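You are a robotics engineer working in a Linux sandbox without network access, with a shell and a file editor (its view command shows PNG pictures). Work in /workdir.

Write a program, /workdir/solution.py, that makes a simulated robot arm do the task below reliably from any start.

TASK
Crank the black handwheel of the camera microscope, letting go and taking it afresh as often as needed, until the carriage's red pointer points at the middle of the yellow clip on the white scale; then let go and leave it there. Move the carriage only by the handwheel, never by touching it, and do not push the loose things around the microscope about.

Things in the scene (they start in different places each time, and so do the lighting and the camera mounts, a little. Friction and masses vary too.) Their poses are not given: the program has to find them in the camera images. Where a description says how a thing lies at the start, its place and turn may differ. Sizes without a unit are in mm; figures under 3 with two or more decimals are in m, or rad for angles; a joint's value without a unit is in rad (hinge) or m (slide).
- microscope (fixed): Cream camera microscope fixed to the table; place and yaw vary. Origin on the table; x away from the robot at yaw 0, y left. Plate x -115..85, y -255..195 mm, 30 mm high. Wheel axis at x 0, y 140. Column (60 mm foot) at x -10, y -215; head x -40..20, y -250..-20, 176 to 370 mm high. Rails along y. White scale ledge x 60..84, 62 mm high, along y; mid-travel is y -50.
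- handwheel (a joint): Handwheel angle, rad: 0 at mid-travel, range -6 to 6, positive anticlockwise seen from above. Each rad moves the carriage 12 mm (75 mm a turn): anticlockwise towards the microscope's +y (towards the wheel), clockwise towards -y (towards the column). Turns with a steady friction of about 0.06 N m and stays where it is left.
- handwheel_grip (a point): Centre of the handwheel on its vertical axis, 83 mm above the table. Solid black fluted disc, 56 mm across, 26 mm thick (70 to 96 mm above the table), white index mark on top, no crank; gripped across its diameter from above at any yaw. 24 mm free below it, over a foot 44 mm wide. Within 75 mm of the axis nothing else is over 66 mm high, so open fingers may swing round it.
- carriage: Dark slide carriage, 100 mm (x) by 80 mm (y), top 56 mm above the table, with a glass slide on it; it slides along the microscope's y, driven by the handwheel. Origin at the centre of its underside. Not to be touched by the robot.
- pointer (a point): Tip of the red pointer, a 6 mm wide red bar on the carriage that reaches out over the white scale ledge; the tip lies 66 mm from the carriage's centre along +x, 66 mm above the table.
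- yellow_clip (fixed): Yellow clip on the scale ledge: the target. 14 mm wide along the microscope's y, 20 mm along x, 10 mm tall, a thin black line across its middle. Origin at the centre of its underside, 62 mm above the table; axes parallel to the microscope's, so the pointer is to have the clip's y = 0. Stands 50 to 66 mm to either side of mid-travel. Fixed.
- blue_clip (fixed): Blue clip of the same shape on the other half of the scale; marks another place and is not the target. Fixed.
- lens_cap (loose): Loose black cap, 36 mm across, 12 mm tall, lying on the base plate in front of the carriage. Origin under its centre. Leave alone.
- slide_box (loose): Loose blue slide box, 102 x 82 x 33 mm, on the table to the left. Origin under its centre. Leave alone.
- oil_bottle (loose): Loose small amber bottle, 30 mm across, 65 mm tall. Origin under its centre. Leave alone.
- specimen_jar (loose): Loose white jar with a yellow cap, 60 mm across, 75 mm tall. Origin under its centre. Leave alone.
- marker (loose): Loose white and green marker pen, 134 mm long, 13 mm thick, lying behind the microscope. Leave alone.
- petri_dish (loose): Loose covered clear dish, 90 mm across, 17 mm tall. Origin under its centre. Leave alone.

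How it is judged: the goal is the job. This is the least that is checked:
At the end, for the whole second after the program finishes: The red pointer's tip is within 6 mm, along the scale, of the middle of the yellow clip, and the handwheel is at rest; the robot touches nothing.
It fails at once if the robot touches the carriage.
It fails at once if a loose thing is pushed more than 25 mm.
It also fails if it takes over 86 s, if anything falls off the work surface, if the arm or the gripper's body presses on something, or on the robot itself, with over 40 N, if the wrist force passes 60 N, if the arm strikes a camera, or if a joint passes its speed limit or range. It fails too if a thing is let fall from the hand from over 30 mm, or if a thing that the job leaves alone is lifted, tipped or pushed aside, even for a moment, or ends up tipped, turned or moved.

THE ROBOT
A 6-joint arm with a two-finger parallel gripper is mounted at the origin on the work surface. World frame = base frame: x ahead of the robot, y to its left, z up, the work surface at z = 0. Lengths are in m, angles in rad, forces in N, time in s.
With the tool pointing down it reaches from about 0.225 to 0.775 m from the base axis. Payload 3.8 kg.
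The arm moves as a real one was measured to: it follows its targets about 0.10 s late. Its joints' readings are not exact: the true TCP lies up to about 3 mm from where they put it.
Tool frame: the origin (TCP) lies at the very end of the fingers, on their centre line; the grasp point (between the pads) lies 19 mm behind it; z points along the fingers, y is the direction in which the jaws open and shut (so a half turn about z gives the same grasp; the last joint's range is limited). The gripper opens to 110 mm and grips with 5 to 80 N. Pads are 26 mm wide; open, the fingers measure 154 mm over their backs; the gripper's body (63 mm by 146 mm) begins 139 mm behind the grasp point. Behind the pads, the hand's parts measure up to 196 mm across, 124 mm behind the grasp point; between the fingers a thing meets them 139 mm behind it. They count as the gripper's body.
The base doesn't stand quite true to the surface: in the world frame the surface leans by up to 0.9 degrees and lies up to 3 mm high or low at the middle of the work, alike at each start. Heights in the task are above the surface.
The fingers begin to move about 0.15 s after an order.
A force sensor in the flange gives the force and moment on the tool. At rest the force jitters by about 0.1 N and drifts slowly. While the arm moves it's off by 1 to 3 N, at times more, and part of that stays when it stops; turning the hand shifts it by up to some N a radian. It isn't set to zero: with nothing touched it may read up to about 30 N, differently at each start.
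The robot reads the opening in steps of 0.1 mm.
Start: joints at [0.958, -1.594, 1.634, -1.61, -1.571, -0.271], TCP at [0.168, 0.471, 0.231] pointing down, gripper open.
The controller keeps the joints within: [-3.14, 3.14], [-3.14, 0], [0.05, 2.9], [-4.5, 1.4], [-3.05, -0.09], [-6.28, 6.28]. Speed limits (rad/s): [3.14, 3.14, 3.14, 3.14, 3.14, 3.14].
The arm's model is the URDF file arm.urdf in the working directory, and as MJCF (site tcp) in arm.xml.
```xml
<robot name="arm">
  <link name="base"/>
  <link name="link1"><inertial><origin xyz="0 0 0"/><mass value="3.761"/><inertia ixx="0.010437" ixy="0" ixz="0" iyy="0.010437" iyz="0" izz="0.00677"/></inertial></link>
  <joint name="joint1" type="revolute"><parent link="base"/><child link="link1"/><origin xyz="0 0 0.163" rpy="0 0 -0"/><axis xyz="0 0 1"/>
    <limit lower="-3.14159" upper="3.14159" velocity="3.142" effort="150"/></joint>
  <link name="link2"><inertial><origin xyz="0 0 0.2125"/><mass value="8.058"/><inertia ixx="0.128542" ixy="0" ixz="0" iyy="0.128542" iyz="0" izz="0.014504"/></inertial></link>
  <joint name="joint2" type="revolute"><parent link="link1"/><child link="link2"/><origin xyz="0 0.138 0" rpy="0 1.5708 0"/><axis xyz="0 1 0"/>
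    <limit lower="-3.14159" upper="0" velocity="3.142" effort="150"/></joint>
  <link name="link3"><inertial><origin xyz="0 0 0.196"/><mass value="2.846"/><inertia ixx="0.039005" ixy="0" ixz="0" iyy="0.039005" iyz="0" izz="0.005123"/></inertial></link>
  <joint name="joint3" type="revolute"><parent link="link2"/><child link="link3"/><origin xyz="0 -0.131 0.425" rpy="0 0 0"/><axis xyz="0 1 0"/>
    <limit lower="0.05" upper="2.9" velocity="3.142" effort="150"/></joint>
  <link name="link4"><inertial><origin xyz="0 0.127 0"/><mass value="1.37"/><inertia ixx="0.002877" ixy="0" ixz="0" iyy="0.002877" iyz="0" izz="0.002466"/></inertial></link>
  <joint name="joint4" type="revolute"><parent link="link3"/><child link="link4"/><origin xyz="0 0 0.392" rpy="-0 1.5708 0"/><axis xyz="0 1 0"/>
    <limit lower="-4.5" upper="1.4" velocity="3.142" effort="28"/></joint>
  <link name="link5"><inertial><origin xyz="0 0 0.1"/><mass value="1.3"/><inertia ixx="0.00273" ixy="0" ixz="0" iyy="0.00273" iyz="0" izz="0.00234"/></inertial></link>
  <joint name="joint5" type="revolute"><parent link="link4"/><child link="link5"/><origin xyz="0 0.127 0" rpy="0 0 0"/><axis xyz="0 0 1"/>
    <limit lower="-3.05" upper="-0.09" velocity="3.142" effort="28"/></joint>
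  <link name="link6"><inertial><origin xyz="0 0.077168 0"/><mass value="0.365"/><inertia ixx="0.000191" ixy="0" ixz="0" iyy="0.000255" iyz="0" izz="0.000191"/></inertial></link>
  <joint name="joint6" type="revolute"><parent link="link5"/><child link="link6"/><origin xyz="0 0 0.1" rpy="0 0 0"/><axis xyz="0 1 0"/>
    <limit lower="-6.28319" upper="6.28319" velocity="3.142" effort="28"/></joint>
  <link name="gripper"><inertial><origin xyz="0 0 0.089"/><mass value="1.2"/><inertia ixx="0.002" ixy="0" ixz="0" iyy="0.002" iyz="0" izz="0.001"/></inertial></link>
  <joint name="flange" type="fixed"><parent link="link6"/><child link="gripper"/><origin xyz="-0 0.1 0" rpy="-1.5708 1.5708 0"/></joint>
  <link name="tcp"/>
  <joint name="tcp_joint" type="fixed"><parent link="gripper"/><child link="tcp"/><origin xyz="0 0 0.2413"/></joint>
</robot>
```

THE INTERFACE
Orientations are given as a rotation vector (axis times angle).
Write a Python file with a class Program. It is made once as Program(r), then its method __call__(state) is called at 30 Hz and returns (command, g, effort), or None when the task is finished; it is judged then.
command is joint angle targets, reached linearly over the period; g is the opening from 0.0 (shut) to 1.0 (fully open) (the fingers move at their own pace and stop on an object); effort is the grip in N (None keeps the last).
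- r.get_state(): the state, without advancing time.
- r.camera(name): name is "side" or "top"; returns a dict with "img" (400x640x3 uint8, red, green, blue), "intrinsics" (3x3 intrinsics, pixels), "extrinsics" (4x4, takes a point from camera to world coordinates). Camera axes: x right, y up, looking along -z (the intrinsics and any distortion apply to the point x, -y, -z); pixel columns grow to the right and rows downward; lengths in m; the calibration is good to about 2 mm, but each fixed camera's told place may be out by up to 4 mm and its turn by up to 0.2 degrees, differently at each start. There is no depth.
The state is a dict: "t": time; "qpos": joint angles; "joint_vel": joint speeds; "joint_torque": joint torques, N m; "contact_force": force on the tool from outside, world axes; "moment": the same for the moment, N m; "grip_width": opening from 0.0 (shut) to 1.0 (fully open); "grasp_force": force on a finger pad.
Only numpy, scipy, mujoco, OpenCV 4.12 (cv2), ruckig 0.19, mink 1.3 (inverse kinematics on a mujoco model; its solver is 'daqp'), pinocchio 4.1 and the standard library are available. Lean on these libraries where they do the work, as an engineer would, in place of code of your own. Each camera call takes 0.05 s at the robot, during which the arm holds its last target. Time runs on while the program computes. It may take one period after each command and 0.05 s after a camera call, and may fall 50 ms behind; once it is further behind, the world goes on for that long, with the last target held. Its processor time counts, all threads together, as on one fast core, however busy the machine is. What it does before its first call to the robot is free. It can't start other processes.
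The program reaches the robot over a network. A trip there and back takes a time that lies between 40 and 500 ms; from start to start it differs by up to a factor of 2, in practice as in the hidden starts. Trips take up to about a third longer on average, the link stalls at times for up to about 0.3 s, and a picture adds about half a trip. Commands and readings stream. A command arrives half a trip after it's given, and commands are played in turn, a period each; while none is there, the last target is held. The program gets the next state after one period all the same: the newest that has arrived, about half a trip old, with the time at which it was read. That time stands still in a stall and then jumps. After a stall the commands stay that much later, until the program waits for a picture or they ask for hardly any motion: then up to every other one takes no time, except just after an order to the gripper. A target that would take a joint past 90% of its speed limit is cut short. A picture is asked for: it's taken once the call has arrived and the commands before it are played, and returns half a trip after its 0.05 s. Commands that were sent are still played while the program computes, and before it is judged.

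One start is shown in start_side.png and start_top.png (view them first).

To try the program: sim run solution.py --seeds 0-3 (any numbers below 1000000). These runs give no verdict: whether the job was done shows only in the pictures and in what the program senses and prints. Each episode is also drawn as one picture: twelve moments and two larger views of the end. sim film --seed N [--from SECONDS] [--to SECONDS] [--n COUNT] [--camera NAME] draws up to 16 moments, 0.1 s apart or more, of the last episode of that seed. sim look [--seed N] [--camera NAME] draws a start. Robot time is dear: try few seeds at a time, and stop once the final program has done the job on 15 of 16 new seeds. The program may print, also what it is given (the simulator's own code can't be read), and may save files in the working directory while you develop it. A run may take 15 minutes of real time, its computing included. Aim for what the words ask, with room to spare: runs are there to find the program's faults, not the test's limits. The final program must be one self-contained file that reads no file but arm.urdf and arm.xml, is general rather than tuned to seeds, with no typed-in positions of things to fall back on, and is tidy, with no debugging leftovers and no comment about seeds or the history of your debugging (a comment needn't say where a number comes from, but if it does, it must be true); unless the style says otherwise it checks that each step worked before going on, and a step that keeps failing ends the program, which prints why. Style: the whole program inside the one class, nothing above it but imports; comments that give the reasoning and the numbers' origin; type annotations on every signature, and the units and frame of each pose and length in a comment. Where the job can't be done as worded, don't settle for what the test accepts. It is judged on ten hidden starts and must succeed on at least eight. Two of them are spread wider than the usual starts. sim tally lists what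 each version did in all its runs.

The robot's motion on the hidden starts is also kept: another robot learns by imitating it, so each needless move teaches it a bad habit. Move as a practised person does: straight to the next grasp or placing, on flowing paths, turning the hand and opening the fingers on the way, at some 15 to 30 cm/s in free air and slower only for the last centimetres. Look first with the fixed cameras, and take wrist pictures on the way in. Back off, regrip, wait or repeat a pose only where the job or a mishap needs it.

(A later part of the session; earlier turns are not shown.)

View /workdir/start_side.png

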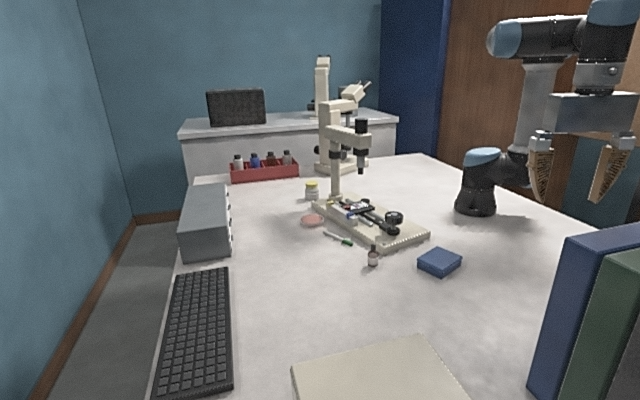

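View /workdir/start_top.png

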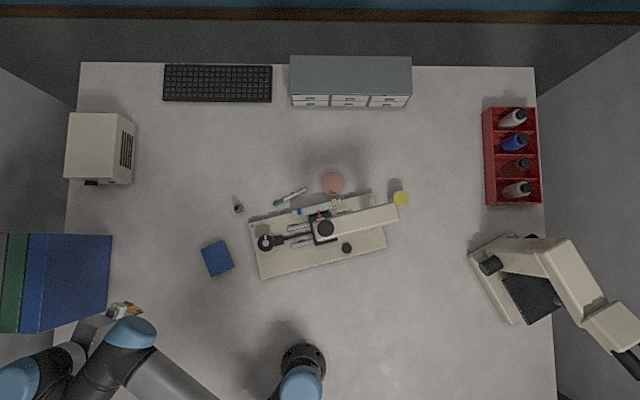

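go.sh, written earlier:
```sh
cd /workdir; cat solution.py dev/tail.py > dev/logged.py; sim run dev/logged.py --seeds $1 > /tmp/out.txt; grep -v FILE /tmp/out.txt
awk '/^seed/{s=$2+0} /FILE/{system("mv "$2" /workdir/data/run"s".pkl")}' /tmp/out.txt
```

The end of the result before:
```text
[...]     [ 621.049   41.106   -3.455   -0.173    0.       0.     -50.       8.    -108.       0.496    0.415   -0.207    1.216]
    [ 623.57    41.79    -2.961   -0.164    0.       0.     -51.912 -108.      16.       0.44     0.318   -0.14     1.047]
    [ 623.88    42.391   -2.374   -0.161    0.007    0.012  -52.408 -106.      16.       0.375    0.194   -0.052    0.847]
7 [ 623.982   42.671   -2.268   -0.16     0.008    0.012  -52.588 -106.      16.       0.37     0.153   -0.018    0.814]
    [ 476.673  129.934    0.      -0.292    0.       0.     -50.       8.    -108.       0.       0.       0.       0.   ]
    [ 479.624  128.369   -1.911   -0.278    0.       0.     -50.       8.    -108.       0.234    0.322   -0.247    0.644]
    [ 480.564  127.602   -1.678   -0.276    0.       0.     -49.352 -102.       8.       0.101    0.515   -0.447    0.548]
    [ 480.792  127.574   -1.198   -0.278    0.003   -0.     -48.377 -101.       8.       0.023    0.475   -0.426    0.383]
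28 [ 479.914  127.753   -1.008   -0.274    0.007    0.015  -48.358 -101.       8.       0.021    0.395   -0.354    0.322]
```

```bash
cd /workdir; PYTHONPATH=dev python - <<'E'
from ed import *
rp('''    MIN_TINT =''','''    SIDE_BIAS = -1.8  # mm, scope y: mean of side less top readings, for clips that both could see
    MIN_TINT =''')
rp('''            for k, scene[entry] in enumerate(places):
''','''            for k, place in enumerate(places):
                scene[entry] = place + (self.SIDE_BIAS if from_side else 0)
''')
rp('''                if view["name"] == "side":
                    tints''','''                if from_side:
                    tints''')
rp('''            reach = 2.0 if view["name"] == "side" else''','''            from_side = view["name"] == "side"
            reach = 2.0 if from_side else''')
rp("self._fit(views, [self.YAW, self.CARRIAGE], rounds=4","self._fit(views, free, rounds=4")
rp("self._fit(views, [self.YAW, self.LEAN_X, self.LEAN_Y, self.CARRIAGE], rounds=5)","self._fit(views, free, rounds=5)")
rp('''        for tries_left in''','''        free = [self.YAW, self.LEAN_X, self.LEAN_Y, self.CARRIAGE]
        for tries_left in''')
between("    def _read_pointer","    def _scan",'''    def _find_pointer(self, side: dict) -> None:
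        """Place the carriage roughly: the reddest spot on the pointer's track in the side view."""
        places = self.MID_TRAVEL + np.arange(-self.HALF_TRAVEL, self.HALF_TRAVEL + 1)  # mm
        track = self._middle("red block") + np.outer(places, [0, 1, 0])
        pixels = self._pixels(side, self.scene, track).astype(np.float32)
        _, cr, cb = cv2.remap(side["ycc"], pixels[None], None, cv2.INTER_CUBIC)[0].T
        redness = cr + cb  # the sum is small or negative for the yellow clip and orange fingers
        if redness.max() < self.MIN_REDNESS:
            raise self.Failure("the red pointer is not to be seen")
        self.scene[self.CARRIAGE] = places[redness.argmax()]

    def _read_pointer(self) -> None:
        """Measure where the carriage has got to, without trusting that the pads held."""
        views = self._look()
        self._find_pointer(views[1])
        self._fit(views, [self.CARRIAGE], rounds=3, fine=3, blur=1.0)
        self._fit(views, [self.CARRIAGE], rounds=3)

    def _middle(self, part: str) -> np.ndarray:
        """The centre of a part as it is listed; mm, scope frame."""
        return np.reshape(self.PARTS[part][3:], (3, 2)).mean(1)

''')
rp('''        _, entry, _, x0, x1, _, _, z0, z1 = self.PARTS[part]
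        middle = np.array([(x0 + x1) / 2, places.mean(), (z0 + z1) / 2])  # mm, scope
''','''        entry = self.PARTS[part][1]
        middle = self._middle(part) + [0, places.mean(), 0]  # mm, scope
''')
rp('''cream one
''','''cream one
    MIN_REDNESS = 3.0
''')
E
bash dev/go.sh 0,1,14; python dev/log.py 6 0 1 14 | cut -c1-150
```

```text
seed 0: ran (19.03 s, 1.19 s of it while the program computed)
  peaks (forces smoothed over 0.04 s; joint_speed as a share of its limit): {'wrist_N': 22.24, 'joint_speed': 0.51}
  printed:
    Stopped: the red pointer is not to be seen
seed 1: ran (13.79 s, 1.25 s of it while the program computed)
  peaks (forces smoothed over 0.04 s; joint_speed as a share of its limit): {'wrist_N': 31.15, 'joint_speed': 0.51}
  printed:
    Done: the pointer is seen 1.3 mm from the clip's middle.
seed 14: ran (12.17 s, 0.83 s of it while the program computed)
  peaks (forces smoothed over 0.04 s; joint_speed as a share of its limit): {'wrist_N': 31.92, 'joint_speed': 0.62}
  printed:
    Done: the pointer is seen 2.3 mm from the clip's middle.
seed 0 drawn, picture: /workdir/pics/film_15_0.png
seed 1 drawn, picture: /workdir/pics/film_15_1.png
seed 14 drawn, picture: /workdir/pics/film_15_14.png
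3 run
seed 0 [ 534.7   87.1   74.3]
0 t0.00 o0.85 w110.0 g0.0 q6 -0.27 -0.27 Ftool [ 0.0  0.0  0.0] cmd [-367.1  384.0] act [-367.1  384.0  156.8] Mz 0.09
15 t1.81 o0.85 w96.4 g0.0 q6 -0.34 -0.27 Ftool [-0.7  0.8  0.5] cmd [-335.3  350.7] act [-365.8  382.6  156.9] Mz 0.09
30 t2.33 o0.85 w93.5 g0.0 q6 -0.57 -0.37 Ftool [-1.6  1.1 -0.4] cmd [-243.5  254.7] act [-322.1  337.1  156.9] Mz 0.08
45 t2.81 o0.85 w93.5 g0.0 q6 -0.81 -0.60 Ftool [-0.5 -0.2  0.6] cmd [-147.0  153.7] act [-231.4  242.5  154.5] Mz 0.08
60 t3.31 o0.85 w93.5 g0.0 q6 -1.01 -0.83 Ftool [ 0.2 -2.3  0.4] cmd [-52.1  54.5] act [-135.7  142.4  144.9] Mz 0.08
75 t3.80 o0.85 w93.5 g0.0 q6 -1.11 -1.03 Ftool [-0.1 -1.8 -1.5] cmd [-0.5  0.5] act [-43.1  45.6 115.2] Mz 0.08
90 t4.33 o0.00 w93.5 g0.0 q6 -1.11 -1.11 Ftool [ 0.2 -0.2  0.6] cmd [ 0.0  0.0] act [-0.3  0.2 20.7] Mz 0.08
96 t4.53 o0.00 w93.5 g0.0 q6 -1.11 -1.11 Ftool [-0.3  0.0 -0.1] cmd [ 0.0  0.0] act [-0.2  0.0  3.1] Mz 0.08
102 t4.70 o0.00 w93.5 g0.0 q6 -1.11 -1.11 Ftool [-0.1  0.2 -0.3] cmd [ 0.0  0.0] act [-0.1 -0.0  0.1] Mz 0.08
108 t4.92 o0.00 w53.7 g14.0 q6 -1.11 -1.11 Ftool [ -2.1 -11.9   6.6] cmd [ 0.7 -0.5] act [ 1.0 -0.7  0.3] Mz 0.15
114 t5.14 o0.00 w53.5 g14.0 q6 -1.07 -1.11 Ftool [-1.9 -9.7  5.3] cmd [ 1.0 -0.7] act [ 1.1 -0.7  0.2] Mz 0.15
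120 t5.33 o0.00 w53.5 g14.0 q6 -0.92 -1.11 Ftool [-0.6 -2.4  0.3] cmd [ 1.2 -0.8] act [ 1.3 -0.9  0.2] Mz 0.15
126 t5.51 o0.00 w53.5 g14.0 q6 -0.65 -1.08 Ftool [ 0.3 -1.0 -0.8] cmd [ 1.3 -0.9] act [ 1.4 -0.9  0.2] Mz 0.17
132 t5.73 o0.00 w53.5 g14.0 q6 -0.34 -0.93 Ftool [-0.8 -3.9 -1.0] cmd [ 1.6 -1.0] act [ 1.7 -1.1  0.2] Mz 0.18
138 t5.94 o0.00 w53.5 g14.0 q6 -0.02 -0.67 Ftool [-3.0 -7.1  1.8] cmd [ 1.9 -1.4] act [ 2.0 -1.5  0.2] Mz 0.20
144 t6.10 o0.00 w53.5 g14.0 q6 0.30 -0.42 Ftool [-3.7 -7.9  1.7] cmd [ 2.2 -1.8] act [ 2.3 -2.0  0.2] Mz 0.20
150 t6.34 o0.00 w53.5 g14.0 q6 0.62 -0.03 Ftool [ -3.0 -11.3   0.2] cmd [ 2.4 -2.6] act [ 2.5 -2.8  0.2] Mz 0.20
156 t6.52 o0.00 w53.5 g14.0 q6 0.94 0.25 Ftool [ -2.4 -13.6  -0.8] cmd [ 2.5 -3.2] act [ 2.5 -3.5  0.1] Mz 0.22
162 t6.70 o0.00 w53.7 g14.0 q6 1.26 0.54 Ftool [ -4.4 -12.1  -5.3] cmd [ 2.3 -3.9] act [ 2.3 -4.1  0.1] Mz 0.22
168 t6.93 o0.00 w53.7 g14.0 q6 1.58 0.91 Ftool [ -3.3 -15.4  -7.7] cmd [ 1.9 -4.6] act [ 1.8 -4.8 -0.1] Mz 0.23
174 t7.13 o0.00 w53.8 g14.0 q6 1.90 1.23 Ftool [ -4.3 -17.5  -9.3] cmd [ 1.4 -5.1] act [ 1.2 -5.2 -0.2] Mz 0.23
180 t7.34 o0.00 w53.8 g14.0 q6 2.22 1.56 Ftool [ -6.8 -15.5  -8.8] cmd [ 0.7 -5.3] act [ 0.5 -5.4 -0.2] Mz 0.22
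186 t7.53 o0.00 w53.8 g14.0 q6 2.54 1.86 Ftool [ -7.0 -16.1  -8.3] cmd [ 0.1 -5.4] act [-0.2 -5.3 -0.3] Mz 0.20
192 t7.74 o0.00 w53.8 g14.0 q6 2.86 2.20 Ftool [ -8.3 -15.6  -7.3] cmd [-0.6 -5.2] act [-0.9 -5.1 -0.3] Mz 0.17
198 t7.91 o0.00 w53.7 g14.0 q6 3.15 2.47 Ftool [ -7.6 -14.8  -6.3] cmd [-1.2 -4.8] act [-1.4 -4.7 -0.3] Mz 0.15
204 t8.12 o0.00 w53.7 g14.0 q6 3.33 2.81 Ftool [ -8.1 -13.0  -3.1] cmd [-1.7 -4.3] act [-1.9 -4.0 -0.2] Mz 0.14
210 t8.33 o0.00 w53.5 g14.0 q6 3.40 3.12 Ftool [ -5.1 -10.6  -0.2] cmd [-2.0 -3.6] act [-2.1 -3.3 -0.2] Mz 0.11
216 t8.54 o0.00 w53.5 g14.0 q6 3.40 3.32 Ftool [ -2.9 -12.4   3.6] cmd [-2.1 -3.3] act [-2.2 -2.8 -0.1] Mz 0.09
222 t9.76 o0.00 w53.5 g14.0 q6 3.38 3.40 Ftool [ 0.1 -8.0  4.6] cmd [-2.2 -2.6] act [-2.3 -2.4 -0.1] Mz 0.08
228 t9.94 o0.00 w53.3 g21.0 q6 3.25 3.40 Ftool [ 1.0 -6.3  4.7] cmd [-2.3 -2.4] act [-2.3 -2.4 -0.1] Mz 0.06
234 t10.16 o0.00 w53.3 g21.0 q6 3.04 3.36 Ftool [ 2.1 -2.9  4.6] cmd [-2.3 -2.3] act [-2.3 -2.3 -0.0] Mz -0.03
240 t10.36 o0.00 w53.3 g21.0 q6 2.87 3.24 Ftool [ 2.3  2.5  3.4] cmd [-2.3 -2.4] act [-2.4 -2.5 -0.1] Mz -0.04
246 t10.56 o0.00 w53.3 g21.0 q6 2.82 3.03 Ftool [ 1.7  5.7  2.8] cmd [-2.4 -2.8] act [-2.4 -2.9 -0.1] Mz -0.05
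252 t10.72 o0.00 w53.3 g21.0 q6 2.81 2.89 Ftool [ 1.1  8.2  3.2] cmd [-2.4 -3.0] act [-2.4 -3.3 -0.0] Mz -0.03
258 t11.97 o0.00 w53.3 g21.0 q6 2.85 2.81 Ftool [ 1.4  6.1  4.0] cmd [-2.4 -3.5] act [-2.4 -3.5 -0.0] Mz -0.04
264 t12.20 o0.00 w53.1 g28.0 q6 3.00 2.82 Ftool [ 1.8  3.5  3.1] cmd [-2.4 -3.6] act [-2.4 -3.6 -0.1] Mz 0.05
270 t12.39 o0.00 w53.1 g28.0 q6 3.18 2.86 Ftool [ 1.3  0.2  2.7] cmd [-2.4 -3.6] act [-2.4 -3.6 -0.1] Mz 0.09
276 t12.61 o0.00 w53.1 g28.0 q6 3.27 3.01 Ftool [ 1.0 -4.0  1.6] cmd [-2.4 -3.4] act [-2.4 -3.3 -0.1] Mz 0.09
282 t12.79 o0.00 w53.1 g28.0 q6 3.28 3.17 Ftool [ 0.4 -6.3  2.0] cmd [-2.4 -3.2] act [-2.4 -3.0 -0.1] Mz 0.09
288 t13.93 o0.00 w53.1 g28.0 q6 3.27 3.28 Ftool [ 1.1 -5.1  1.6] cmd [-2.4 -2.8] act [-2.4 -2.6 -0.0] Mz 0.09
294 t14.16 o0.00 w53.1 g28.0 q6 3.18 3.28 Ftool [ 1.0 -4.5  1.6] cmd [-2.4 -2.7] act [-2.4 -2.6 -0.0] Mz 0.08
300 t14.32 o0.00 w53.1 g28.0 q6 2.98 3.28 Ftool [ 1.0 -2.3  1.6] cmd [-2.4 -2.6] act [-2.4 -2.6 -0.0] Mz -0.04
306 t14.56 o0.00 w53.1 g28.0 q6 2.71 3.19 Ftool [ 0.8  1.4  1.0] cmd [-2.4 -2.6] act [-2.4 -2.7 -0.1] Mz -0.05
312 t14.72 o0.00 w53.1 g28.0 q6 2.52 3.04 Ftool [-0.1  4.9  0.7] cmd [-2.4 -2.9] act [-2.4 -3.0 -0.0] Mz -0.05
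318 t14.95 o0.00 w53.1 g28.0 q6 2.45 2.74 Ftool [-1.7  8.8  2.2] cmd [-2.4 -3.4] act [-2.3 -3.6 -0.0] Mz -0.06
324 t15.15 o0.00 w53.1 g28.0 q6 2.45 2.54 Ftool [-2.0  9.5  3.4] cmd [-2.3 -3.6] act [-2.2 -4.0 -0.0] Mz -0.06
330 t16.23 o0.85 w53.1 g28.0 q6 2.45 2.45 Ftool [-0.1  8.3  3.4] cmd [-2.3 -3.6] act [-2.1 -4.3 -0.0] Mz -0.05
336 t16.40 o0.85 w53.1 g28.0 q6 2.45 2.45 Ftool [-0.5  8.4  3.5] cmd [-2.3 -3.6] act [-2.1 -4.3 -0.0] Mz -0.05
342 t16.63 o0.85 w89.9 g0.0 q6 2.45 2.45 Ftool [-0.3  2.6 -0.1] cmd [-2.3 -3.6] act [-2.3 -3.6 -0.0] Mz 0.01
348 t16.84 o0.85 w93.4 g0.0 q6 2.45 2.45 Ftool [ 0.2  2.5  0.2] cmd [-2.3 -3.6] act [-2.3 -3.6  0.0] Mz 0.01
354 t17.04 o0.85 w93.5 g0.0 q6 2.45 2.45 Ftool [-0.6  2.7 -0.4] cmd [-2.3 -3.6] act [-2.4 -3.6  1.0] Mz 0.01
360 t17.23 o0.85 w93.5 g0.0 q6 2.45 2.45 Ftool [-0.2  3.1  1.1] cmd [-2.3 -3.6] act [-2.5 -3.6 11.5] Mz 0.01
366 t17.40 o0.85 w93.5 g0.0 q6 2.45 2.45 Ftool [-0.9  2.0  0.3] cmd [-2.3 -3.6] act [-2.3 -3.6 32.1] Mz 0.01
seed 1 [ 568.0  210.9   75.8]
0 t0.00 o0.85 w110.0 g0.0 q6 -0.27 -0.27 Ftool [ 0.0  0.0  0.0] cmd [-400.4  260.1] act [-400.4  260.1  155.3] Mz 0.10
15 t1.71 o0.85 w94.1 g0.0 q6 -0.44 -0.29 Ftool [-0.0  1.1  0.5] cmd [-361.7  235.0] act [-396.9  257.8  155.3] Mz 0.09
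30 t2.25 o0.85 w93.5 g0.0 q6 -0.89 -0.62 Ftool [-1.9 -1.8  0.9] cmd [-250.4  162.7] act [-318.7  207.3  155.3] Mz 0.08
45 t2.74 o0.85 w93.5 g0.0 q6 -1.29 -1.06 Ftool [-0.1  0.0 -2.4] cmd [-133.4   86.7] act [-205.5  133.9  150.6] Mz 0.08
60 t3.24 o0.85 w93.5 g0.0 q6 -1.54 -1.40 Ftool [-2.3 -1.1  1.6] cmd [-23.8  15.4] act [-89.3  58.3 132.2] Mz 0.05
75 t3.74 o0.85 w93.5 g0.0 q6 -1.57 -1.57 Ftool [-0.8 -3.2  0.2] cmd [-0.0  0.0] act [-3.9  2.5 55.6] Mz 0.05
85 t4.08 o0.00 w93.5 g0.0 q6 -1.57 -1.57 Ftool [-1.3 -1.3  0.6] cmd [ 0.0  0.0] act [-0.2 -0.0  6.3] Mz 0.07
91 t4.27 o0.00 w93.5 g0.0 q6 -1.57 -1.57 Ftool [ 0.0  0.0 -0.2] cmd [ 0.0  0.0] act [-0.1 -0.0  0.2] Mz 0.06
97 t4.45 o0.00 w86.7 g0.0 q6 -1.57 -1.57 Ftool [ 0.0  0.1  0.0] cmd [ 0.0  0.0] act [-0.0 -0.0 -0.0] Mz 0.05
103 t4.67 o0.00 w54.6 g14.0 q6 -1.57 -1.57 Ftool [ -1.3 -26.0  13.1] cmd [ 2.2  0.2] act [ 2.6  0.3  0.5] Mz 0.07
109 t4.87 o0.00 w53.9 g14.0 q6 -1.50 -1.57 Ftool [ -1.1 -16.6   7.2] cmd [ 2.9  0.3] act [ 3.2  0.3  0.4] Mz 0.08
115 t5.08 o0.00 w53.5 g14.0 q6 -1.31 -1.55 Ftool [-1.4 -5.2  1.2] cmd [ 3.6  0.4] act [ 3.8  0.4  0.4] Mz 0.11
121 t5.28 o0.00 w53.5 g14.0 q6 -1.01 -1.42 Ftool [ 0.3 -3.7  0.6] cmd [ 4.1  0.5] act [ 4.3  0.5  0.4] Mz 0.15
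127 t5.47 o0.00 w53.5 g14.0 q6 -0.69 -1.18 Ftool [ 0.3 -5.1  2.0] cmd [ 4.8  0.4] act [ 5.1  0.4  0.4] Mz 0.17
133 t5.68 o0.00 w53.5 g14.0 q6 -0.37 -0.86 Ftool [ 0.2 -7.5  3.7] cmd [ 5.8  0.1] act [ 6.1 -0.0  0.4] Mz 0.20
139 t5.88 o0.00 w53.5 g14.0 q6 -0.06 -0.54 Ftool [ 2.2 -7.7  2.1] cmd [ 6.7 -0.4] act [ 7.0 -0.7  0.4] Mz 0.25
145 t6.06 o0.00 w53.5 g14.0 q6 0.26 -0.26 Ftool [ 3.8 -9.5 -1.3] cmd [ 7.4 -1.3] act [ 7.7 -1.5  0.4] Mz 0.28
151 t6.28 o0.00 w53.5 g14.0 q6 0.58 0.10 Ftool [  7.1 -10.8  -2.7] cmd [ 8.0 -2.3] act [ 8.1 -2.7  0.3] Mz 0.32
157 t6.47 o0.00 w53.7 g14.0 q6 0.90 0.41 Ftool [  7.6 -13.8  -4.6] cmd [ 8.2 -3.4] act [ 8.2 -3.8  0.1] Mz 0.35
163 t6.67 o0.00 w53.7 g14.0 q6 1.22 0.73 Ftool [  9.1 -18.3  -8.0] cmd [ 8.0 -4.5] act [ 7.9 -4.9  0.0] Mz 0.38
169 t6.88 o0.00 w53.8 g14.0 q6 1.54 1.06 Ftool [  7.3 -20.0  -9.3] cmd [ 7.6 -5.5] act [ 7.3 -5.9 -0.1] Mz 0.38
175 t7.08 o0.00 w53.9 g14.0 q6 1.85 1.36 Ftool [  5.6 -21.5 -10.4] cmd [ 6.8 -6.2] act [ 6.4 -6.5 -0.3] Mz 0.37
181 t7.28 o0.00 w53.9 g14.0 q6 2.17 1.69 Ftool [  1.2 -20.9  -7.8] cmd [ 5.7 -6.7] act [ 5.3 -6.8 -0.4] Mz 0.33
187 t7.48 o0.00 w53.8 g14.0 q6 2.49 2.01 Ftool [  0.9 -19.2  -7.8] cmd [ 4.7 -6.8] act [ 4.2 -6.7 -0.4] Mz 0.28
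193 t7.68 o0.00 w53.8 g14.0 q6 2.81 2.33 Ftool [ -1.4 -16.5  -5.8] cmd [ 3.6 -6.5] act [ 3.1 -6.4 -0.4] Mz 0.22
199 t7.88 o0.00 w53.7 g14.0 q6 3.14 2.64 Ftool [  1.2 -16.5  -2.2] cmd [ 2.6 -5.9] act [ 2.2 -5.7 -0.4] Mz 0.15
205 t8.04 o0.00 w53.5 g14.0 q6 3.41 2.91 Ftool [  1.2 -15.6   0.7] cmd [ 1.9 -5.3] act [ 1.6 -5.0 -0.3] Mz 0.11
211 t8.28 o0.00 w53.5 g14.0 q6 3.58 3.28 Ftool [  3.2 -16.4   3.0] cmd [ 1.3 -4.2] act [ 1.1 -3.8 -0.2] Mz 0.05
217 t8.47 o0.00 w53.5 g14.0 q6 3.63 3.49 Ftool [  6.1 -14.8   6.1] cmd [ 1.1 -3.3] act [ 1.0 -3.0 -0.1] Mz 0.02
223 t8.66 o0.00 w53.5 g14.0 q6 3.63 3.60 Ftool [  7.3 -12.3   6.8] cmd [ 1.0 -2.9] act [ 1.0 -2.5 -0.1] Mz 0.01
229 t9.68 o0.00 w53.2 g21.0 q6 3.67 3.63 Ftool [ 7.7 -8.5  5.5] cmd [ 1.0 -2.3] act [ 1.0 -2.2 -0.1] Mz 0.03
235 t9.87 o0.00 w53.2 g21.0 q6 3.78 3.64 Ftool [ 7.8 -4.6  4.4] cmd [ 1.0 -2.1] act [ 1.0 -2.1 -0.1] Mz 0.04
241 t10.08 o0.00 w53.2 g21.0 q6 3.84 3.72 Ftool [ 8.4 -6.0  4.4] cmd [ 1.1 -1.9] act [ 1.1 -1.8 -0.1] Mz 0.04
247 t10.28 o0.00 w53.2 g21.0 q6 3.84 3.82 Ftool [ 7.7 -6.3  5.1] cmd [ 1.1 -1.7] act [ 1.3 -1.5 -0.1] Mz 0.03
253 t11.22 o0.85 w53.2 g21.0 q6 3.84 3.84 Ftool [ 7.2 -6.0  3.9] cmd [ 1.1 -1.7] act [ 1.3 -1.4 -0.1] Mz 0.03
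259 t11.42 o0.85 w70.2 g0.0 q6 3.84 3.84 Ftool [ 5.9 -1.3  0.9] cmd [ 1.1 -1.7] act [ 1.1 -1.7 -0.1] Mz -0.01
265 t11.61 o0.85 w93.1 g0.0 q6 3.84 3.84 Ftool [ 5.8 -1.2  0.7] cmd [ 1.1 -1.7] act [ 1.1 -1.7 -0.0] Mz -0.01
271 t11.82 o0.85 w93.5 g0.0 q6 3.84 3.84 Ftool [ 5.9 -1.3  1.6] cmd [ 1.1 -1.7] act [ 1.0 -1.8  1.4] Mz -0.01
277 t12.02 o0.85 w93.5 g0.0 q6 3.84 3.84 Ftool [ 7.7 -1.6  2.1] cmd [ 1.1 -1.7] act [ 1.0 -1.8 14.8] Mz -0.01
283 t12.22 o0.85 w93.5 g0.0 q6 3.84 3.84 Ftool [ 6.1 -2.0 -0.0] cmd [ 1.1 -1.7] act [ 1.2 -1.7 39.4] Mz -0.00
seed 14 [ 448.3    4.3   75.2]
0 t0.00 o0.85 w110.0 g0.0 q6 -0.27 -0.27 Ftool [ 0.0  0.0  0.0] cmd [-280.7  466.8] act [-280.7  466.8  155.9] Mz 0.09
15 t1.57 o0.85 w94.0 g0.0 q6 0.10 -0.22 Ftool [ 0.6  0.3  0.8] cmd [-256.9  427.3] act [-277.2  461.0  155.8] Mz 0.11
30 t2.08 o0.85 w93.5 g0.0 q6 1.06 0.48 Ftool [-1.2  2.7 -0.2] cmd [-188.5  313.5] act [-231.1  384.7  155.9] Mz 0.15
45 t2.57 o0.85 w93.5 g0.0 q6 1.77 1.34 Ftool [ 0.8  2.9 -0.4] cmd [-116.5  193.7] act [-163.1  271.8  152.8] Mz 0.02
60 t3.10 o0.85 w93.5 g0.0 q6 2.12 1.96 Ftool [-0.7  0.6  1.3] cmd [-45.4  75.6] act [-86.4 144.4 140.4] Mz -0.11
75 t3.60 o0.85 w93.5 g0.0 q6 2.13 2.15 Ftool [-0.1 -0.9 -1.3] cmd [-0.8  1.3] act [-18.2  31.0  99.2] Mz -0.15
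90 t4.09 o0.85 w93.5 g0.0 q6 2.12 2.12 Ftool [ 1.0 -0.8  0.8] cmd [ 0.0  0.0] act [-0.2  0.1 11.7] Mz -0.15
91 t4.12 o0.00 w93.5 g0.0 q6 2.12 2.12 Ftool [ 0.2 -0.7  0.3] cmd [ 0.0  0.0] act [-0.2  0.1  8.9] Mz -0.14
97 t4.33 o0.00 w93.5 g0.0 q6 2.12 2.12 Ftool [ 0.1  0.1 -0.1] cmd [ 0.0  0.0] act [-0.1  0.0  0.5] Mz -0.14
103 t4.53 o0.00 w64.5 g0.1 q6 2.12 2.12 Ftool [-0.2  0.3 -0.0] cmd [-0.0  0.0] act [-0.0  0.0 -0.0] Mz -0.15
109 t4.73 o0.00 w55.1 g14.0 q6 2.11 2.12 Ftool [  2.2  25.4  14.5] cmd [ 1.6 -2.1] act [ 1.8 -2.3  0.5] Mz 0.03
115 t4.93 o0.00 w53.8 g14.0 q6 2.02 2.12 Ftool [  1.1  12.0   5.3] cmd [ 2.1 -2.8] act [ 2.4 -3.1  0.4] Mz -0.08
121 t5.14 o0.00 w53.5 g14.0 q6 1.81 2.07 Ftool [ 0.1  3.3 -0.3] cmd [ 2.5 -3.3] act [ 2.6 -3.4  0.3] Mz -0.19
127 t5.33 o0.00 w53.5 g14.0 q6 1.50 1.93 Ftool [-0.4 -3.8 -3.5] cmd [ 2.7 -3.5] act [ 2.7 -3.5  0.2] Mz -0.20
133 t5.53 o0.00 w53.5 g14.0 q6 1.18 1.66 Ftool [ 1.8 -6.3 -4.8] cmd [ 2.7 -3.5] act [ 2.7 -3.5  0.2] Mz -0.19
139 t5.72 o0.00 w53.5 g14.0 q6 0.86 1.36 Ftool [ 3.9 -6.6 -5.9] cmd [ 2.6 -3.5] act [ 2.5 -3.4  0.1] Mz -0.16
145 t5.93 o0.00 w53.5 g14.0 q6 0.54 1.03 Ftool [ 5.7 -7.2 -5.3] cmd [ 2.4 -3.4] act [ 2.4 -3.5  0.1] Mz -0.11
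151 t6.14 o0.00 w53.5 g14.0 q6 0.22 0.69 Ftool [ 5.5 -4.1 -4.0] cmd [ 2.3 -3.5] act [ 2.2 -3.5  0.1] Mz -0.07
157 t6.33 o0.00 w53.5 g14.0 q6 -0.10 0.39 Ftool [ 6.2 -3.0 -2.8] cmd [ 2.1 -3.6] act [ 2.1 -3.6  0.1] Mz -0.01
163 t6.53 o0.00 w53.5 g14.0 q6 -0.42 0.07 Ftool [ 3.1  1.3 -2.7] cmd [ 2.0 -3.7] act [ 2.0 -3.8  0.1] Mz 0.03
169 t6.72 o0.00 w53.5 g14.0 q6 -0.74 -0.23 Ftool [ 3.0  0.7 -0.6] cmd [ 1.9 -3.9] act [ 1.9 -3.9  0.1] Mz 0.04
175 t6.92 o0.00 w53.5 g14.0 q6 -1.06 -0.56 Ftool [ 1.0  0.1  0.4] cmd [ 1.9 -4.1] act [ 1.9 -4.1  0.1] Mz 0.07
181 t7.13 o0.00 w53.5 g14.0 q6 -1.38 -0.90 Ftool [-0.1  0.4  0.4] cmd [ 1.9 -4.2] act [ 2.0 -4.3  0.1] Mz 0.06
187 t7.33 o0.00 w53.5 g14.0 q6 -1.70 -1.22 Ftool [ 0.3  0.0  0.3] cmd [ 2.0 -4.4] act [ 2.1 -4.5  0.2] Mz 0.04
193 t7.54 o0.00 w53.5 g14.0 q6 -2.02 -1.55 Ftool [-0.4 -0.5  0.5] cmd [ 2.2 -4.5] act [ 2.2 -4.5  0.2] Mz 0.01
199 t7.72 o0.00 w53.5 g14.0 q6 -2.34 -1.83 Ftool [-0.5 -1.6  1.6] cmd [ 2.3 -4.6] act [ 2.4 -4.6  0.2] Mz -0.02
205 t7.92 o0.00 w53.5 g14.0 q6 -2.65 -2.13 Ftool [-1.1 -2.5  1.2] cmd [ 2.5 -4.6] act [ 2.5 -4.6  0.2] Mz -0.08
211 t8.13 o0.00 w53.5 g14.0 q6 -2.90 -2.46 Ftool [-0.4 -3.8  1.3] cmd [ 2.6 -4.5] act [ 2.7 -4.5  0.1] Mz -0.13
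217 t8.33 o0.00 w53.5 g14.0 q6 -3.02 -2.75 Ftool [-0.0 -2.0 -0.2] cmd [ 2.7 -4.4] act [ 2.8 -4.4  0.1] Mz -0.15
223 t8.52 o0.00 w53.5 g14.0 q6 -3.04 -2.94 Ftool [ 0.6 -2.2  0.1] cmd [ 2.8 -4.3] act [ 2.9 -4.3  0.1] Mz -0.19
229 t9.49 o0.85 w53.5 g14.0 q6 -3.04 -3.04 Ftool [-0.8 -1.2 -0.6] cmd [ 2.8 -4.3] act [ 2.9 -4.2  0.1] Mz -0.18
235 t9.70 o0.85 w53.5 g14.0 q6 -3.04 -3.04 Ftool [-0.9 -0.8 -0.7] cmd [ 2.8 -4.3] act [ 2.9 -4.2  0.1] Mz -0.16
241 t9.90 o0.85 w91.0 g0.0 q6 -3.04 -3.04 Ftool [-0.3 -0.3  1.0] cmd [ 2.8 -4.3] act [ 2.8 -4.3 -0.0] Mz -0.10
247 t10.09 o0.85 w93.4 g0.0 q6 -3.04 -3.04 Ftool [-0.4 -0.3  1.5] cmd [ 2.8 -4.3] act [ 2.8 -4.3  0.1] Mz -0.09
253 t10.30 o0.85 w93.5 g0.0 q6 -3.04 -3.04 Ftool [ 0.1 -0.7  2.4] cmd [ 2.8 -4.3] act [ 2.7 -4.3  7.2] Mz -0.09
259 t10.50 o0.85 w93.5 g0.0 q6 -3.04 -3.04 Ftool [-0.1  0.4  1.5] cmd [ 2.8 -4.3] act [ 2.8 -4.3 27.1] Mz -0.11
265 t10.69 o0.85 w93.5 g0.0 q6 -3.04 -3.04 Ftool [ 0.2  0.4  0.8] cmd [ 2.8 -4.3] act [ 3.0 -4.4 49.3] Mz -0.11
```

```bash
cd /workdir; cat > dev/end.py <<'E'
import sys,pickle,numpy as np,cv2
sys.path.insert(0,'/workdir')
from solution import Program
np.set_printoptions(precision=2,suppress=True,linewidth=200)
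P=Program(None);cols=[]
for a in sys.argv[1:]:
    s,k=map(int,a.split(':'));L=pickle.load(open(f'data/run{s}.pkl','rb'));sc=L['scenes'][2];print(s,k,sc[6:],L['scenes'][min(2*k+2,len(L['scenes'])-1)][6:]);t=[]
    for n,z in(('top',5),('side',7)):
        v=dict(L[n][k],name=n);u=np.rint(P._pixels(v,sc,np.array([25,sc[7],60.]))).astype(int)-175//z
        im=cv2.resize(v['img'][u[1]:u[1]+350//z,u[0]:u[0]+350//z,::-1],None,fx=z,fy=z,interpolation=cv2.INTER_CUBIC)
        im=(im*1.3).clip(0,255).astype('u1');cv2.putText(im,a,(3,15),0,.5,(0,255,0));t.append(im)
    cols.append(np.vstack(t))
while len(cols)>5 and len(cols)%5:cols.append(cols[0]*0)
cv2.imwrite('pics/z.png',np.vstack([np.hstack(cols[i:i+5]) for i in range(0,len(cols),5)]))
E
python dev/end.py 0:1 0:2 0:3 1:1 14:1
cat > dev/stiff.py <<'E'
import pickle,sys,numpy as np,mujoco
np.set_printoptions(precision=3,suppress=True,linewidth=200)
m=mujoco.MjModel.from_xml_path('arm.xml');d=mujoco.MjData(m)
for s in sys.argv[1:]:
    L=pickle.load(open(f'data/run{s}.pkl','rb'))['log'];k0=next(i for i,l in enumerate(L) if l[0]['grasp_force']>10);p0=L[k0-4][1];f0=L[k0-4][3];A=[];b=[];q0=L[k0][0]['qpos'][5]
    k1=max(i for i,l in enumerate(L) if l[0]['grasp_force']>10);f1=L[k1+6][0]['contact_force'];q1=L[k1][0]['qpos'][5];print('drift',f1-f0,'f0',f0,q1-q0)
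    for st,*_ in L[k0+3:k0+125]:
        d.qpos[:]=st['qpos'];mujoco.mj_kinematics(m,d);R=d.site_xmat[0].reshape(3,3);F=(st['contact_force']-f0-(f1-f0)*(st['qpos'][5]-q0)/(q1-q0))@R;p=(d.site_xpos[0]-p0)*1000
        A+=[[*R[:2,0],-1,-F[0],0],[*R[:2,1],0,0,-F[1]]];b+=[p@R[:,0],p@R[:,1]]
    x=np.linalg.lstsq(A,b,rcond=None)[0];print(s,'cx cy d 1/kx 1/ky',x,(A@x-b).reshape(-1,2).std(0))
E
python dev/stiff.py 0 1 14
```

View /workdir/pics/z.png

```text
0 1 [-100.5  -100.5    14.      0.37   -0.37    0.46    0.63] [-100.5  -100.5    14.      0.49   -0.36    0.47    0.93]
0 2 [-100.5  -100.5    14.      0.37   -0.37    0.46    0.63] [-100.5  -100.5    14.      0.59   -0.37    0.5     1.18]
0 3 [-100.5  -100.5    14.      0.37   -0.37    0.46    0.63] [-100.5  -100.5    14.      0.62   -0.43    0.57    1.18]
1 1 [-111.5  -111.5     8.     -0.2     1.15   -1.07    0.23] [-111.5  -111.5     8.     -0.08    0.94   -0.85    0.35]
14 1 [   9.      9.   -108.     -0.16    0.76   -0.87    0.32] [   6.66    9.   -108.     -0.25    0.99   -1.15    0.31]
drift [-5.389 -8.21  -0.086] f0 [  5.025   8.001 -13.872] 3.556344
0 cx cy d 1/kx 1/ky [ 0.189 -3.049  2.504  0.021  0.034] [0.051 0.067]
drift [0.624 2.534 0.159] f0 [ 2.263 -6.549 -3.282] 5.417376
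1 cx cy d 1/kx 1/ky [ 4.449 -3.305  3.752  0.045  0.036] [0.072 0.094]
drift [-0.407 -0.191 -0.134] f0 [ 5.936  4.826 -2.257] -5.16456
14 cx cy d 1/kx 1/ky [ 2.394 -4.017 -0.577  0.017  0.05 ] [0.03  0.093]
```

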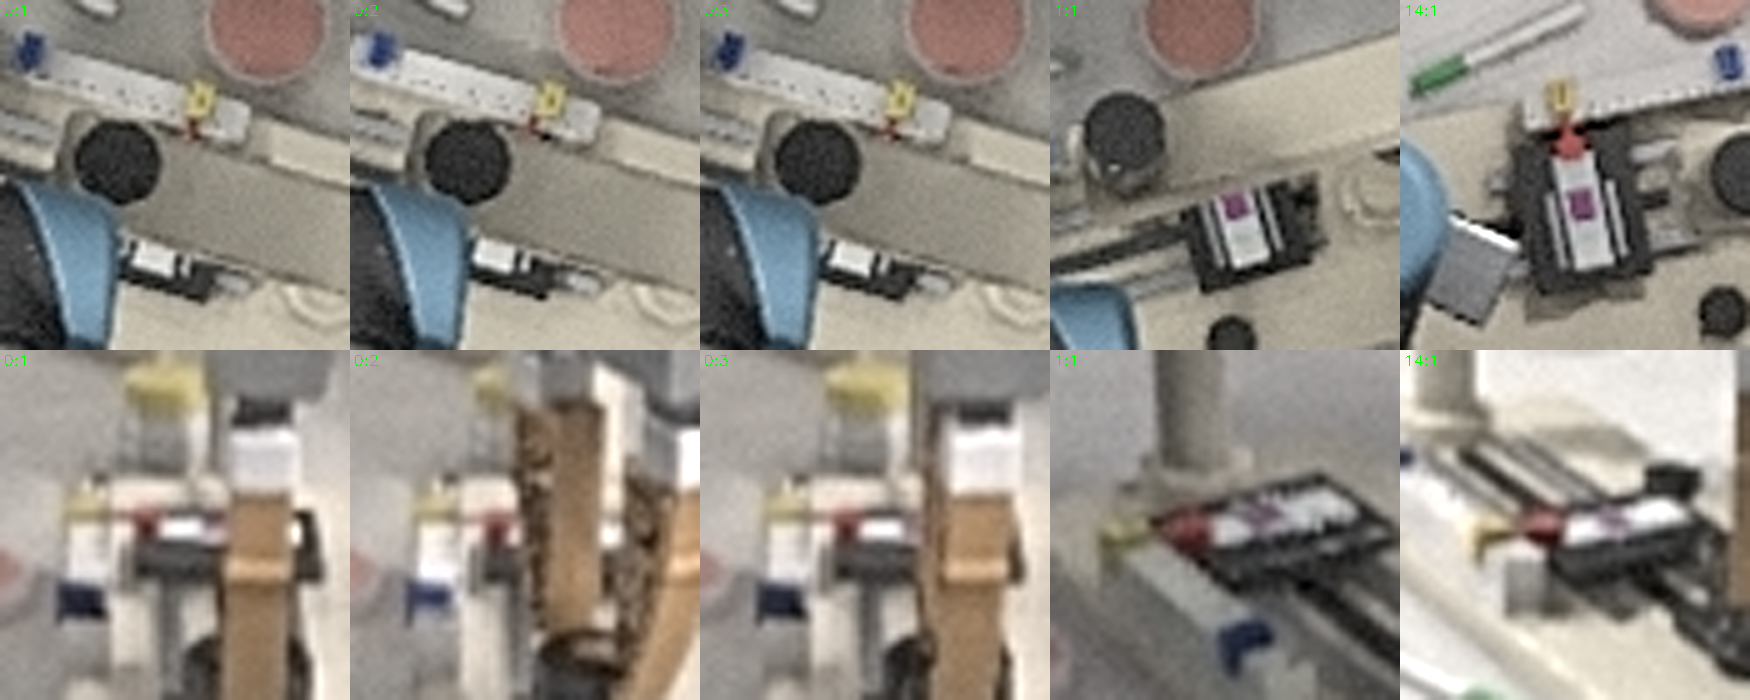

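```bash
cd /workdir; PYTHONPATH=dev python - <<'E'
from ed import *
between('    def _spin','    def _tcp','''    def _spin(self, angle: float) -> Iterator[Rotation]:
        """Per period, the hand's rotation (tool to world) as it turns about its own axis by
        angle (rad, anticlockwise seen from above)."""
        first = self.rotation
        for turned in self._ramp(angle, speed=1.6, acceleration=2.0):
            yield first * Rotation.from_rotvec([0, 0, -turned])

    def _turn_wheel(self, angle: float) -> Iterator[tuple]:
        """Turn the held wheel by angle (rad, anticlockwise seen from above).

        The cameras place the axis only to some mm. Shutting the jaws takes out the error across
        the pads, but that along them stays, so the hand has to circle the axis at that radius.
        Merely giving way would lag by the network's delay; a Kalman filter learns the circle.
        """
        def to_tcp(pads: np.ndarray) -> np.ndarray:
            """Takes the circle to the TCP's x, y, given the tool's x axis (world)."""
            return np.c_[np.eye(2), pads[:2]]

        circle = np.r_[self.position[:2], 0]  # the axis' x, y (world) and the signed radius; m
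        doubt = np.diag([0.001, 0.001, 0.003]) ** 2
        doubt += 0.003 ** 2 * np.outer(*[np.r_[-self.rotation.apply([1, 0, 0])[:2], 1]] * 2)
        for self.rotation in self._spin(angle):
            doubt += np.eye(3) * 0.00003 ** 2
            sees = to_tcp(self._tcp()[:, 0])
            gain = doubt @ sees.T @ np.linalg.inv(sees @ doubt @ sees.T + np.eye(2) * 0.0003 ** 2)
            circle += gain @ (self._seat() - sees @ circle)
            doubt -= gain @ sees @ doubt
            self._ease_to(to_tcp(self.rotation.apply([1, 0, 0])) @ circle)
            # The sensor's zero wanders as the hand turns; following it slowly leaves the knocks.
            self.force_zero += self._force() * self.PERIOD / 3.0
            self._guard("while turning the wheel")
            yield self._command()

    def _seat(self) -> np.ndarray:
        """Where the TCP would hold the wheel without a sideways push; x, y in m, world."""
        return self._tcp()[:2, 3] + self.COMPLIANCE * self._force()[:2]

    def _ease_to(self, place: np.ndarray) -> None:
        """Shift the commanded TCP towards place (x, y in m, world), at 15 mm/s at most an axis."""
        step = np.clip(0.5 * (place - self.position[:2]), -0.0005, 0.0005)
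        self.position = self.position + np.r_[step, 0]

''')
rp('''        doubt = np.diag([0.001, 0.001, 0.003]) ** 2
        doubt += 0.003 ** 2 * np.outer(*[np.r_[-self.rotation.apply([1, 0, 0])[:2], 1]] * 2)
''','''        # At first the hand's seat is known to 1 mm, the axis' place along the pads to 3 mm.
        # Each reading is taken as good to 0.3 mm, and the grasp may creep 0.03 mm a period.
        slide = np.r_[-self.rotation.apply([1, 0, 0])[:2], 1]
        doubt = np.diag([0.001, 0.001, 0]) ** 2 + 0.003 ** 2 * np.outer(slide, slide)
''')
rp("                self._centre()\n","                self._ease_to(self._seat())\n")
rp('''                yield from self._spin(-np.sign(turn) * (overrun + 0.5), holding=False)
''','''                for self.rotation in self._spin(-np.sign(turn) * (overrun + 0.5)):
                    yield self._command()
''')
rp("self._spin(turn, holding=True)","self._turn_wheel(turn)")
rp("            self.scene[self.CARRIAGE] += turn * self.MM_PER_RAD\n","")
rp("    WRIST_RANGE =","    COMPLIANCE = 3e-5  # m/N of sideways give that the joints do not show, measured on the wheel\n    WRIST_RANGE =")
between("    def _find_pointer","    def _middle",'''    def _read_pointer(self) -> None:
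        """Measure where the carriage has got to, without trusting that the pads held.

        The arm now hides part of the microscope, so its pose and the faces' brightness are kept
        from the survey, and only the carriage is moved: over its whole travel, then finely.
        """
        views = self._look()
        windows = [dict(old, ycc=new["ycc"][old["cut"]]) for old, new in zip(self.fitted, views)]
        seen = [self._detail(window["ycc"][..., 0], window["blur"]).ravel() for window in windows]

        def misfit(place: float) -> float:
            """Robust cost of the carriage at this y (mm, scope)."""
            scene = self.scene.copy()
            scene[self.CARRIAGE] = place
            errors = np.concatenate([s - self._render(w, scene) for s, w in zip(seen, windows)])
            return np.log1p((errors / (2 * self.LUMA_MISFIT)) ** 2).sum()

        travel = self.MID_TRAVEL + np.arange(-self.HALF_TRAVEL, self.HALF_TRAVEL + 1, 4)
        place = min(min(travel, key=misfit) + np.arange(-3, 3.1, 0.5), key=misfit)
        u, v = self._pixels(views[1], self.scene, self._middle("red block") + [0, place, 0])
        if views[1]["ycc"][round(v), round(u), 1] < self.MIN_TINT:
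            raise self.Failure("the red pointer does not show where the carriage seems to be")
        self.scene[self.CARRIAGE] = place

''')
rp('''        ycc = view["ycc"][v:bottom, u:right]
''','''        cut = np.s_[v:bottom, u:right]
        ycc = view["ycc"][cut]
''')
rp("ycc=ycc, corner=","ycc=ycc, cut=cut, corner=")
rp("scene: np.ndarray, luma: np.ndarray)","scene: np.ndarray)")
rp("np.resize(luma, 256)",'np.resize(window["luma"], 256)')
rp('''                    slopes[:, k] = (self._render(window, scene + steps[k], luma)
                                    - self._render(window, scene - steps[k], luma)) / 2 / self.STEP[k]''','''                    slopes[:, k] = (self._render(window, scene + steps[k])
                                    - self._render(window, scene - steps[k])) / (2 * self.STEP[k])''')
rp('''                luma, _ = self._regress(basis, seen[:, None], weight[:, None], prior)
                misfit = seen - (basis @ luma).ravel()
''','''                guess = self.face_brightness * np.median(window["ycc"][..., 0]) / 0.8
                change, _ = self._regress(basis, np.c_[seen - basis @ guess], weight[:, None], prior)
                window["luma"] = (guess + change[:, 0]).astype(np.float32)
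                misfit = seen - basis @ window["luma"]
''')
rp('''gradient[moving])
''','''gradient[moving])
        return windows
''')
rp("blur: float = 0.5) -> None:","blur: float = 0.5) -> list[dict]:")
rp("self._fit(views, free, rounds=5)","self.fitted = self._fit(views, free, rounds=5)")
rp('''        expected = np.repeat([part[2] for part in self.PARTS.values()], 3)
''','')
rp("expected[faces[faces > 0] - 1]","self.face_brightness[faces[faces > 0]]")
rp("        self.corners =","        self.face_brightness = np.r_[0.8, np.repeat([part[2] for part in self.PARTS.values()], 3)]\n        self.corners =")
rp("        self.position = np.zeros(3)","        self.fitted: list[dict] = []  # the survey's windows on the microscope: top, side\n        self.position = np.zeros(3)")
rp('''            self.side_camera = views[1]["extrinsics"][:3, 3]
''','')
rp("self.side_camera - goal",'self.fitted[1]["extrinsics"][:3, 3] - goal')
rp("Any, Generator, ","Any, ")
E
cat > dev/replay.py <<'E'
import sys,pickle,time,numpy as np
sys.path.insert(0,'/workdir')
from solution import Program
np.set_printoptions(precision=1,suppress=True,linewidth=200)
class R:
    def __init__(s,d):s.d=d;s.k=0
    def camera(s,n):return s.d[n][s.k]
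for s in sys.argv[1:]:
    L=pickle.load(open(f'data/run{s}.pkl','rb'));r=R(L);P=Program(r);P._survey();v=P._look();sc=P.scene.copy()
    pl=-50+np.sign(sc[7]+50)*np.arange(46,70.1,.5);a=P._scan(v[:1],'yellow clip',pl)[0];b,c=P._scan(v[1:],'yellow clip',pl);cb=P._scan(v[1:],'blue clip',sc[8]+np.arange(-2,3))[1]
    vis=P._cover(P.fitted[0],sc)[...,P.face_paint==P.paint['yellow clip']].sum()
    o=[]
    for r.k in range(1,len(L['top'])):
        t=time.process_time();P._read_pointer();t=time.process_time()-t;w=P._look()[1];u,vv=P._pixels(w,P.scene,P._middle('red block')+[0,P.scene[6],0]);o.append(f"{P.scene[6]-sc[7]:+.1f} (Cr {w['ycc'][round(vv),round(u),1]:.0f})")
    print(s,sc[:2],f'yaw {sc[3]:.2f} c0 {sc[6]:.1f} clip {sc[7]} top {a} ({vis:.0f}px) side {b} Cb {c[1]:.0f}/{cb[1]:.0f} end',*o,f'{t:.2f}s')
E
export OMP_NUM_THREADS=1 OPENBLAS_NUM_THREADS=1; python dev/replay.py 0 1 14; python dev/off.py
```

```text
0 0.89s [ 493.871  -46.506   -1.353   -0.292    0.007    0.006  -46.317 -100.5     14.       0.37    -0.374    0.465    0.616] [-100.5    0.5  -26.    15.     2.    27. ]
1 1.05s [ 604.111   76.767   -1.072    0.266    0.011    0.01   -49.036 -112.       8.      -0.198    1.156   -1.069    0.232] [-96.  -18.  -17.    7.5   0.5  19. ]
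4 0.76s [ 628.267 -100.331   -1.694   -0.256    0.007    0.008  -47.103 -103.       8.       0.091    0.6     -0.564    0.592] [-96.   -7.  -22.    7.5  -0.5  20. ]
7 0.78s [ 623.889   42.968   -2.29    -0.161    0.009    0.014  -52.888 -106.      14.       0.363    0.182   -0.044    0.817] [-96.  -12.5 -23.   14.    0.   28. ]
14 0.79s [ 476.745 -132.293   -0.923    0.215    0.004    0.017  -52.826    9.    -106.      -0.154    0.748   -0.859    0.322] [   9.    -1.   -21.  -106.5   -1.    22. ]
16 0.68s [ 560.955 -163.416   -2.113   -0.093    0.005    0.009  -47.077 -103.5      0.       0.046    0.859   -0.885    0.813] [-103.5    2.5  -18.    -0.5   -0.5   13. ]
20 0.77s [ 432.573   34.65    -0.64     0.014    0.008    0.014  -52.405    1.5   -110.      -0.114    0.504   -0.514    0.237] [   1.5    0.5  -19.  -109.5   -0.5   18. ]
24 0.65s [ 445.652 -114.631    0.484    0.001    0.007    0.014  -51.837 -101.5     10.      -0.485    0.89    -1.129   -0.332] [-101.5   -2.   -22.    10.    -1.5   20. ]
28 0.85s [ 479.908  127.683   -1.077   -0.274    0.006    0.014  -48.251 -101.       8.       0.022    0.423   -0.38     0.345] [-101.    -1.   -21.     7.5   -3.    24. ]
35 0.91s [ 586.229 -107.947   -2.539    0.268    0.007    0.007  -49.439    1.    -102.       0.456   -0.116    0.205    1.137] [   1.     0.5  -21.  -101.     1.    29. ]
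Traceback (most recent call last):
  File "/workdir/dev/replay.py", line 14, in <module>
    t=time.process_time();P._read_pointer();t=time.process_time()-t;w=P._look()[1];u,vv=P._pixels(w,P.scene,P._middle('red block')+[0,P.scene[6],0]);o.append(f"{P.scene[6]-sc[7]:+.1f} (Cr {w['ycc'][round(vv),round(u),1]:.0f})")
                          ~~~~~~~~~~~~~~~^^
  File "/workdir/solution.py", line 445, in _read_pointer
    raise self.Failure("the red pointer does not show where the carriage seems to be")
solution.Program.Failure: the red pointer does not show where the carriage seems to be
```

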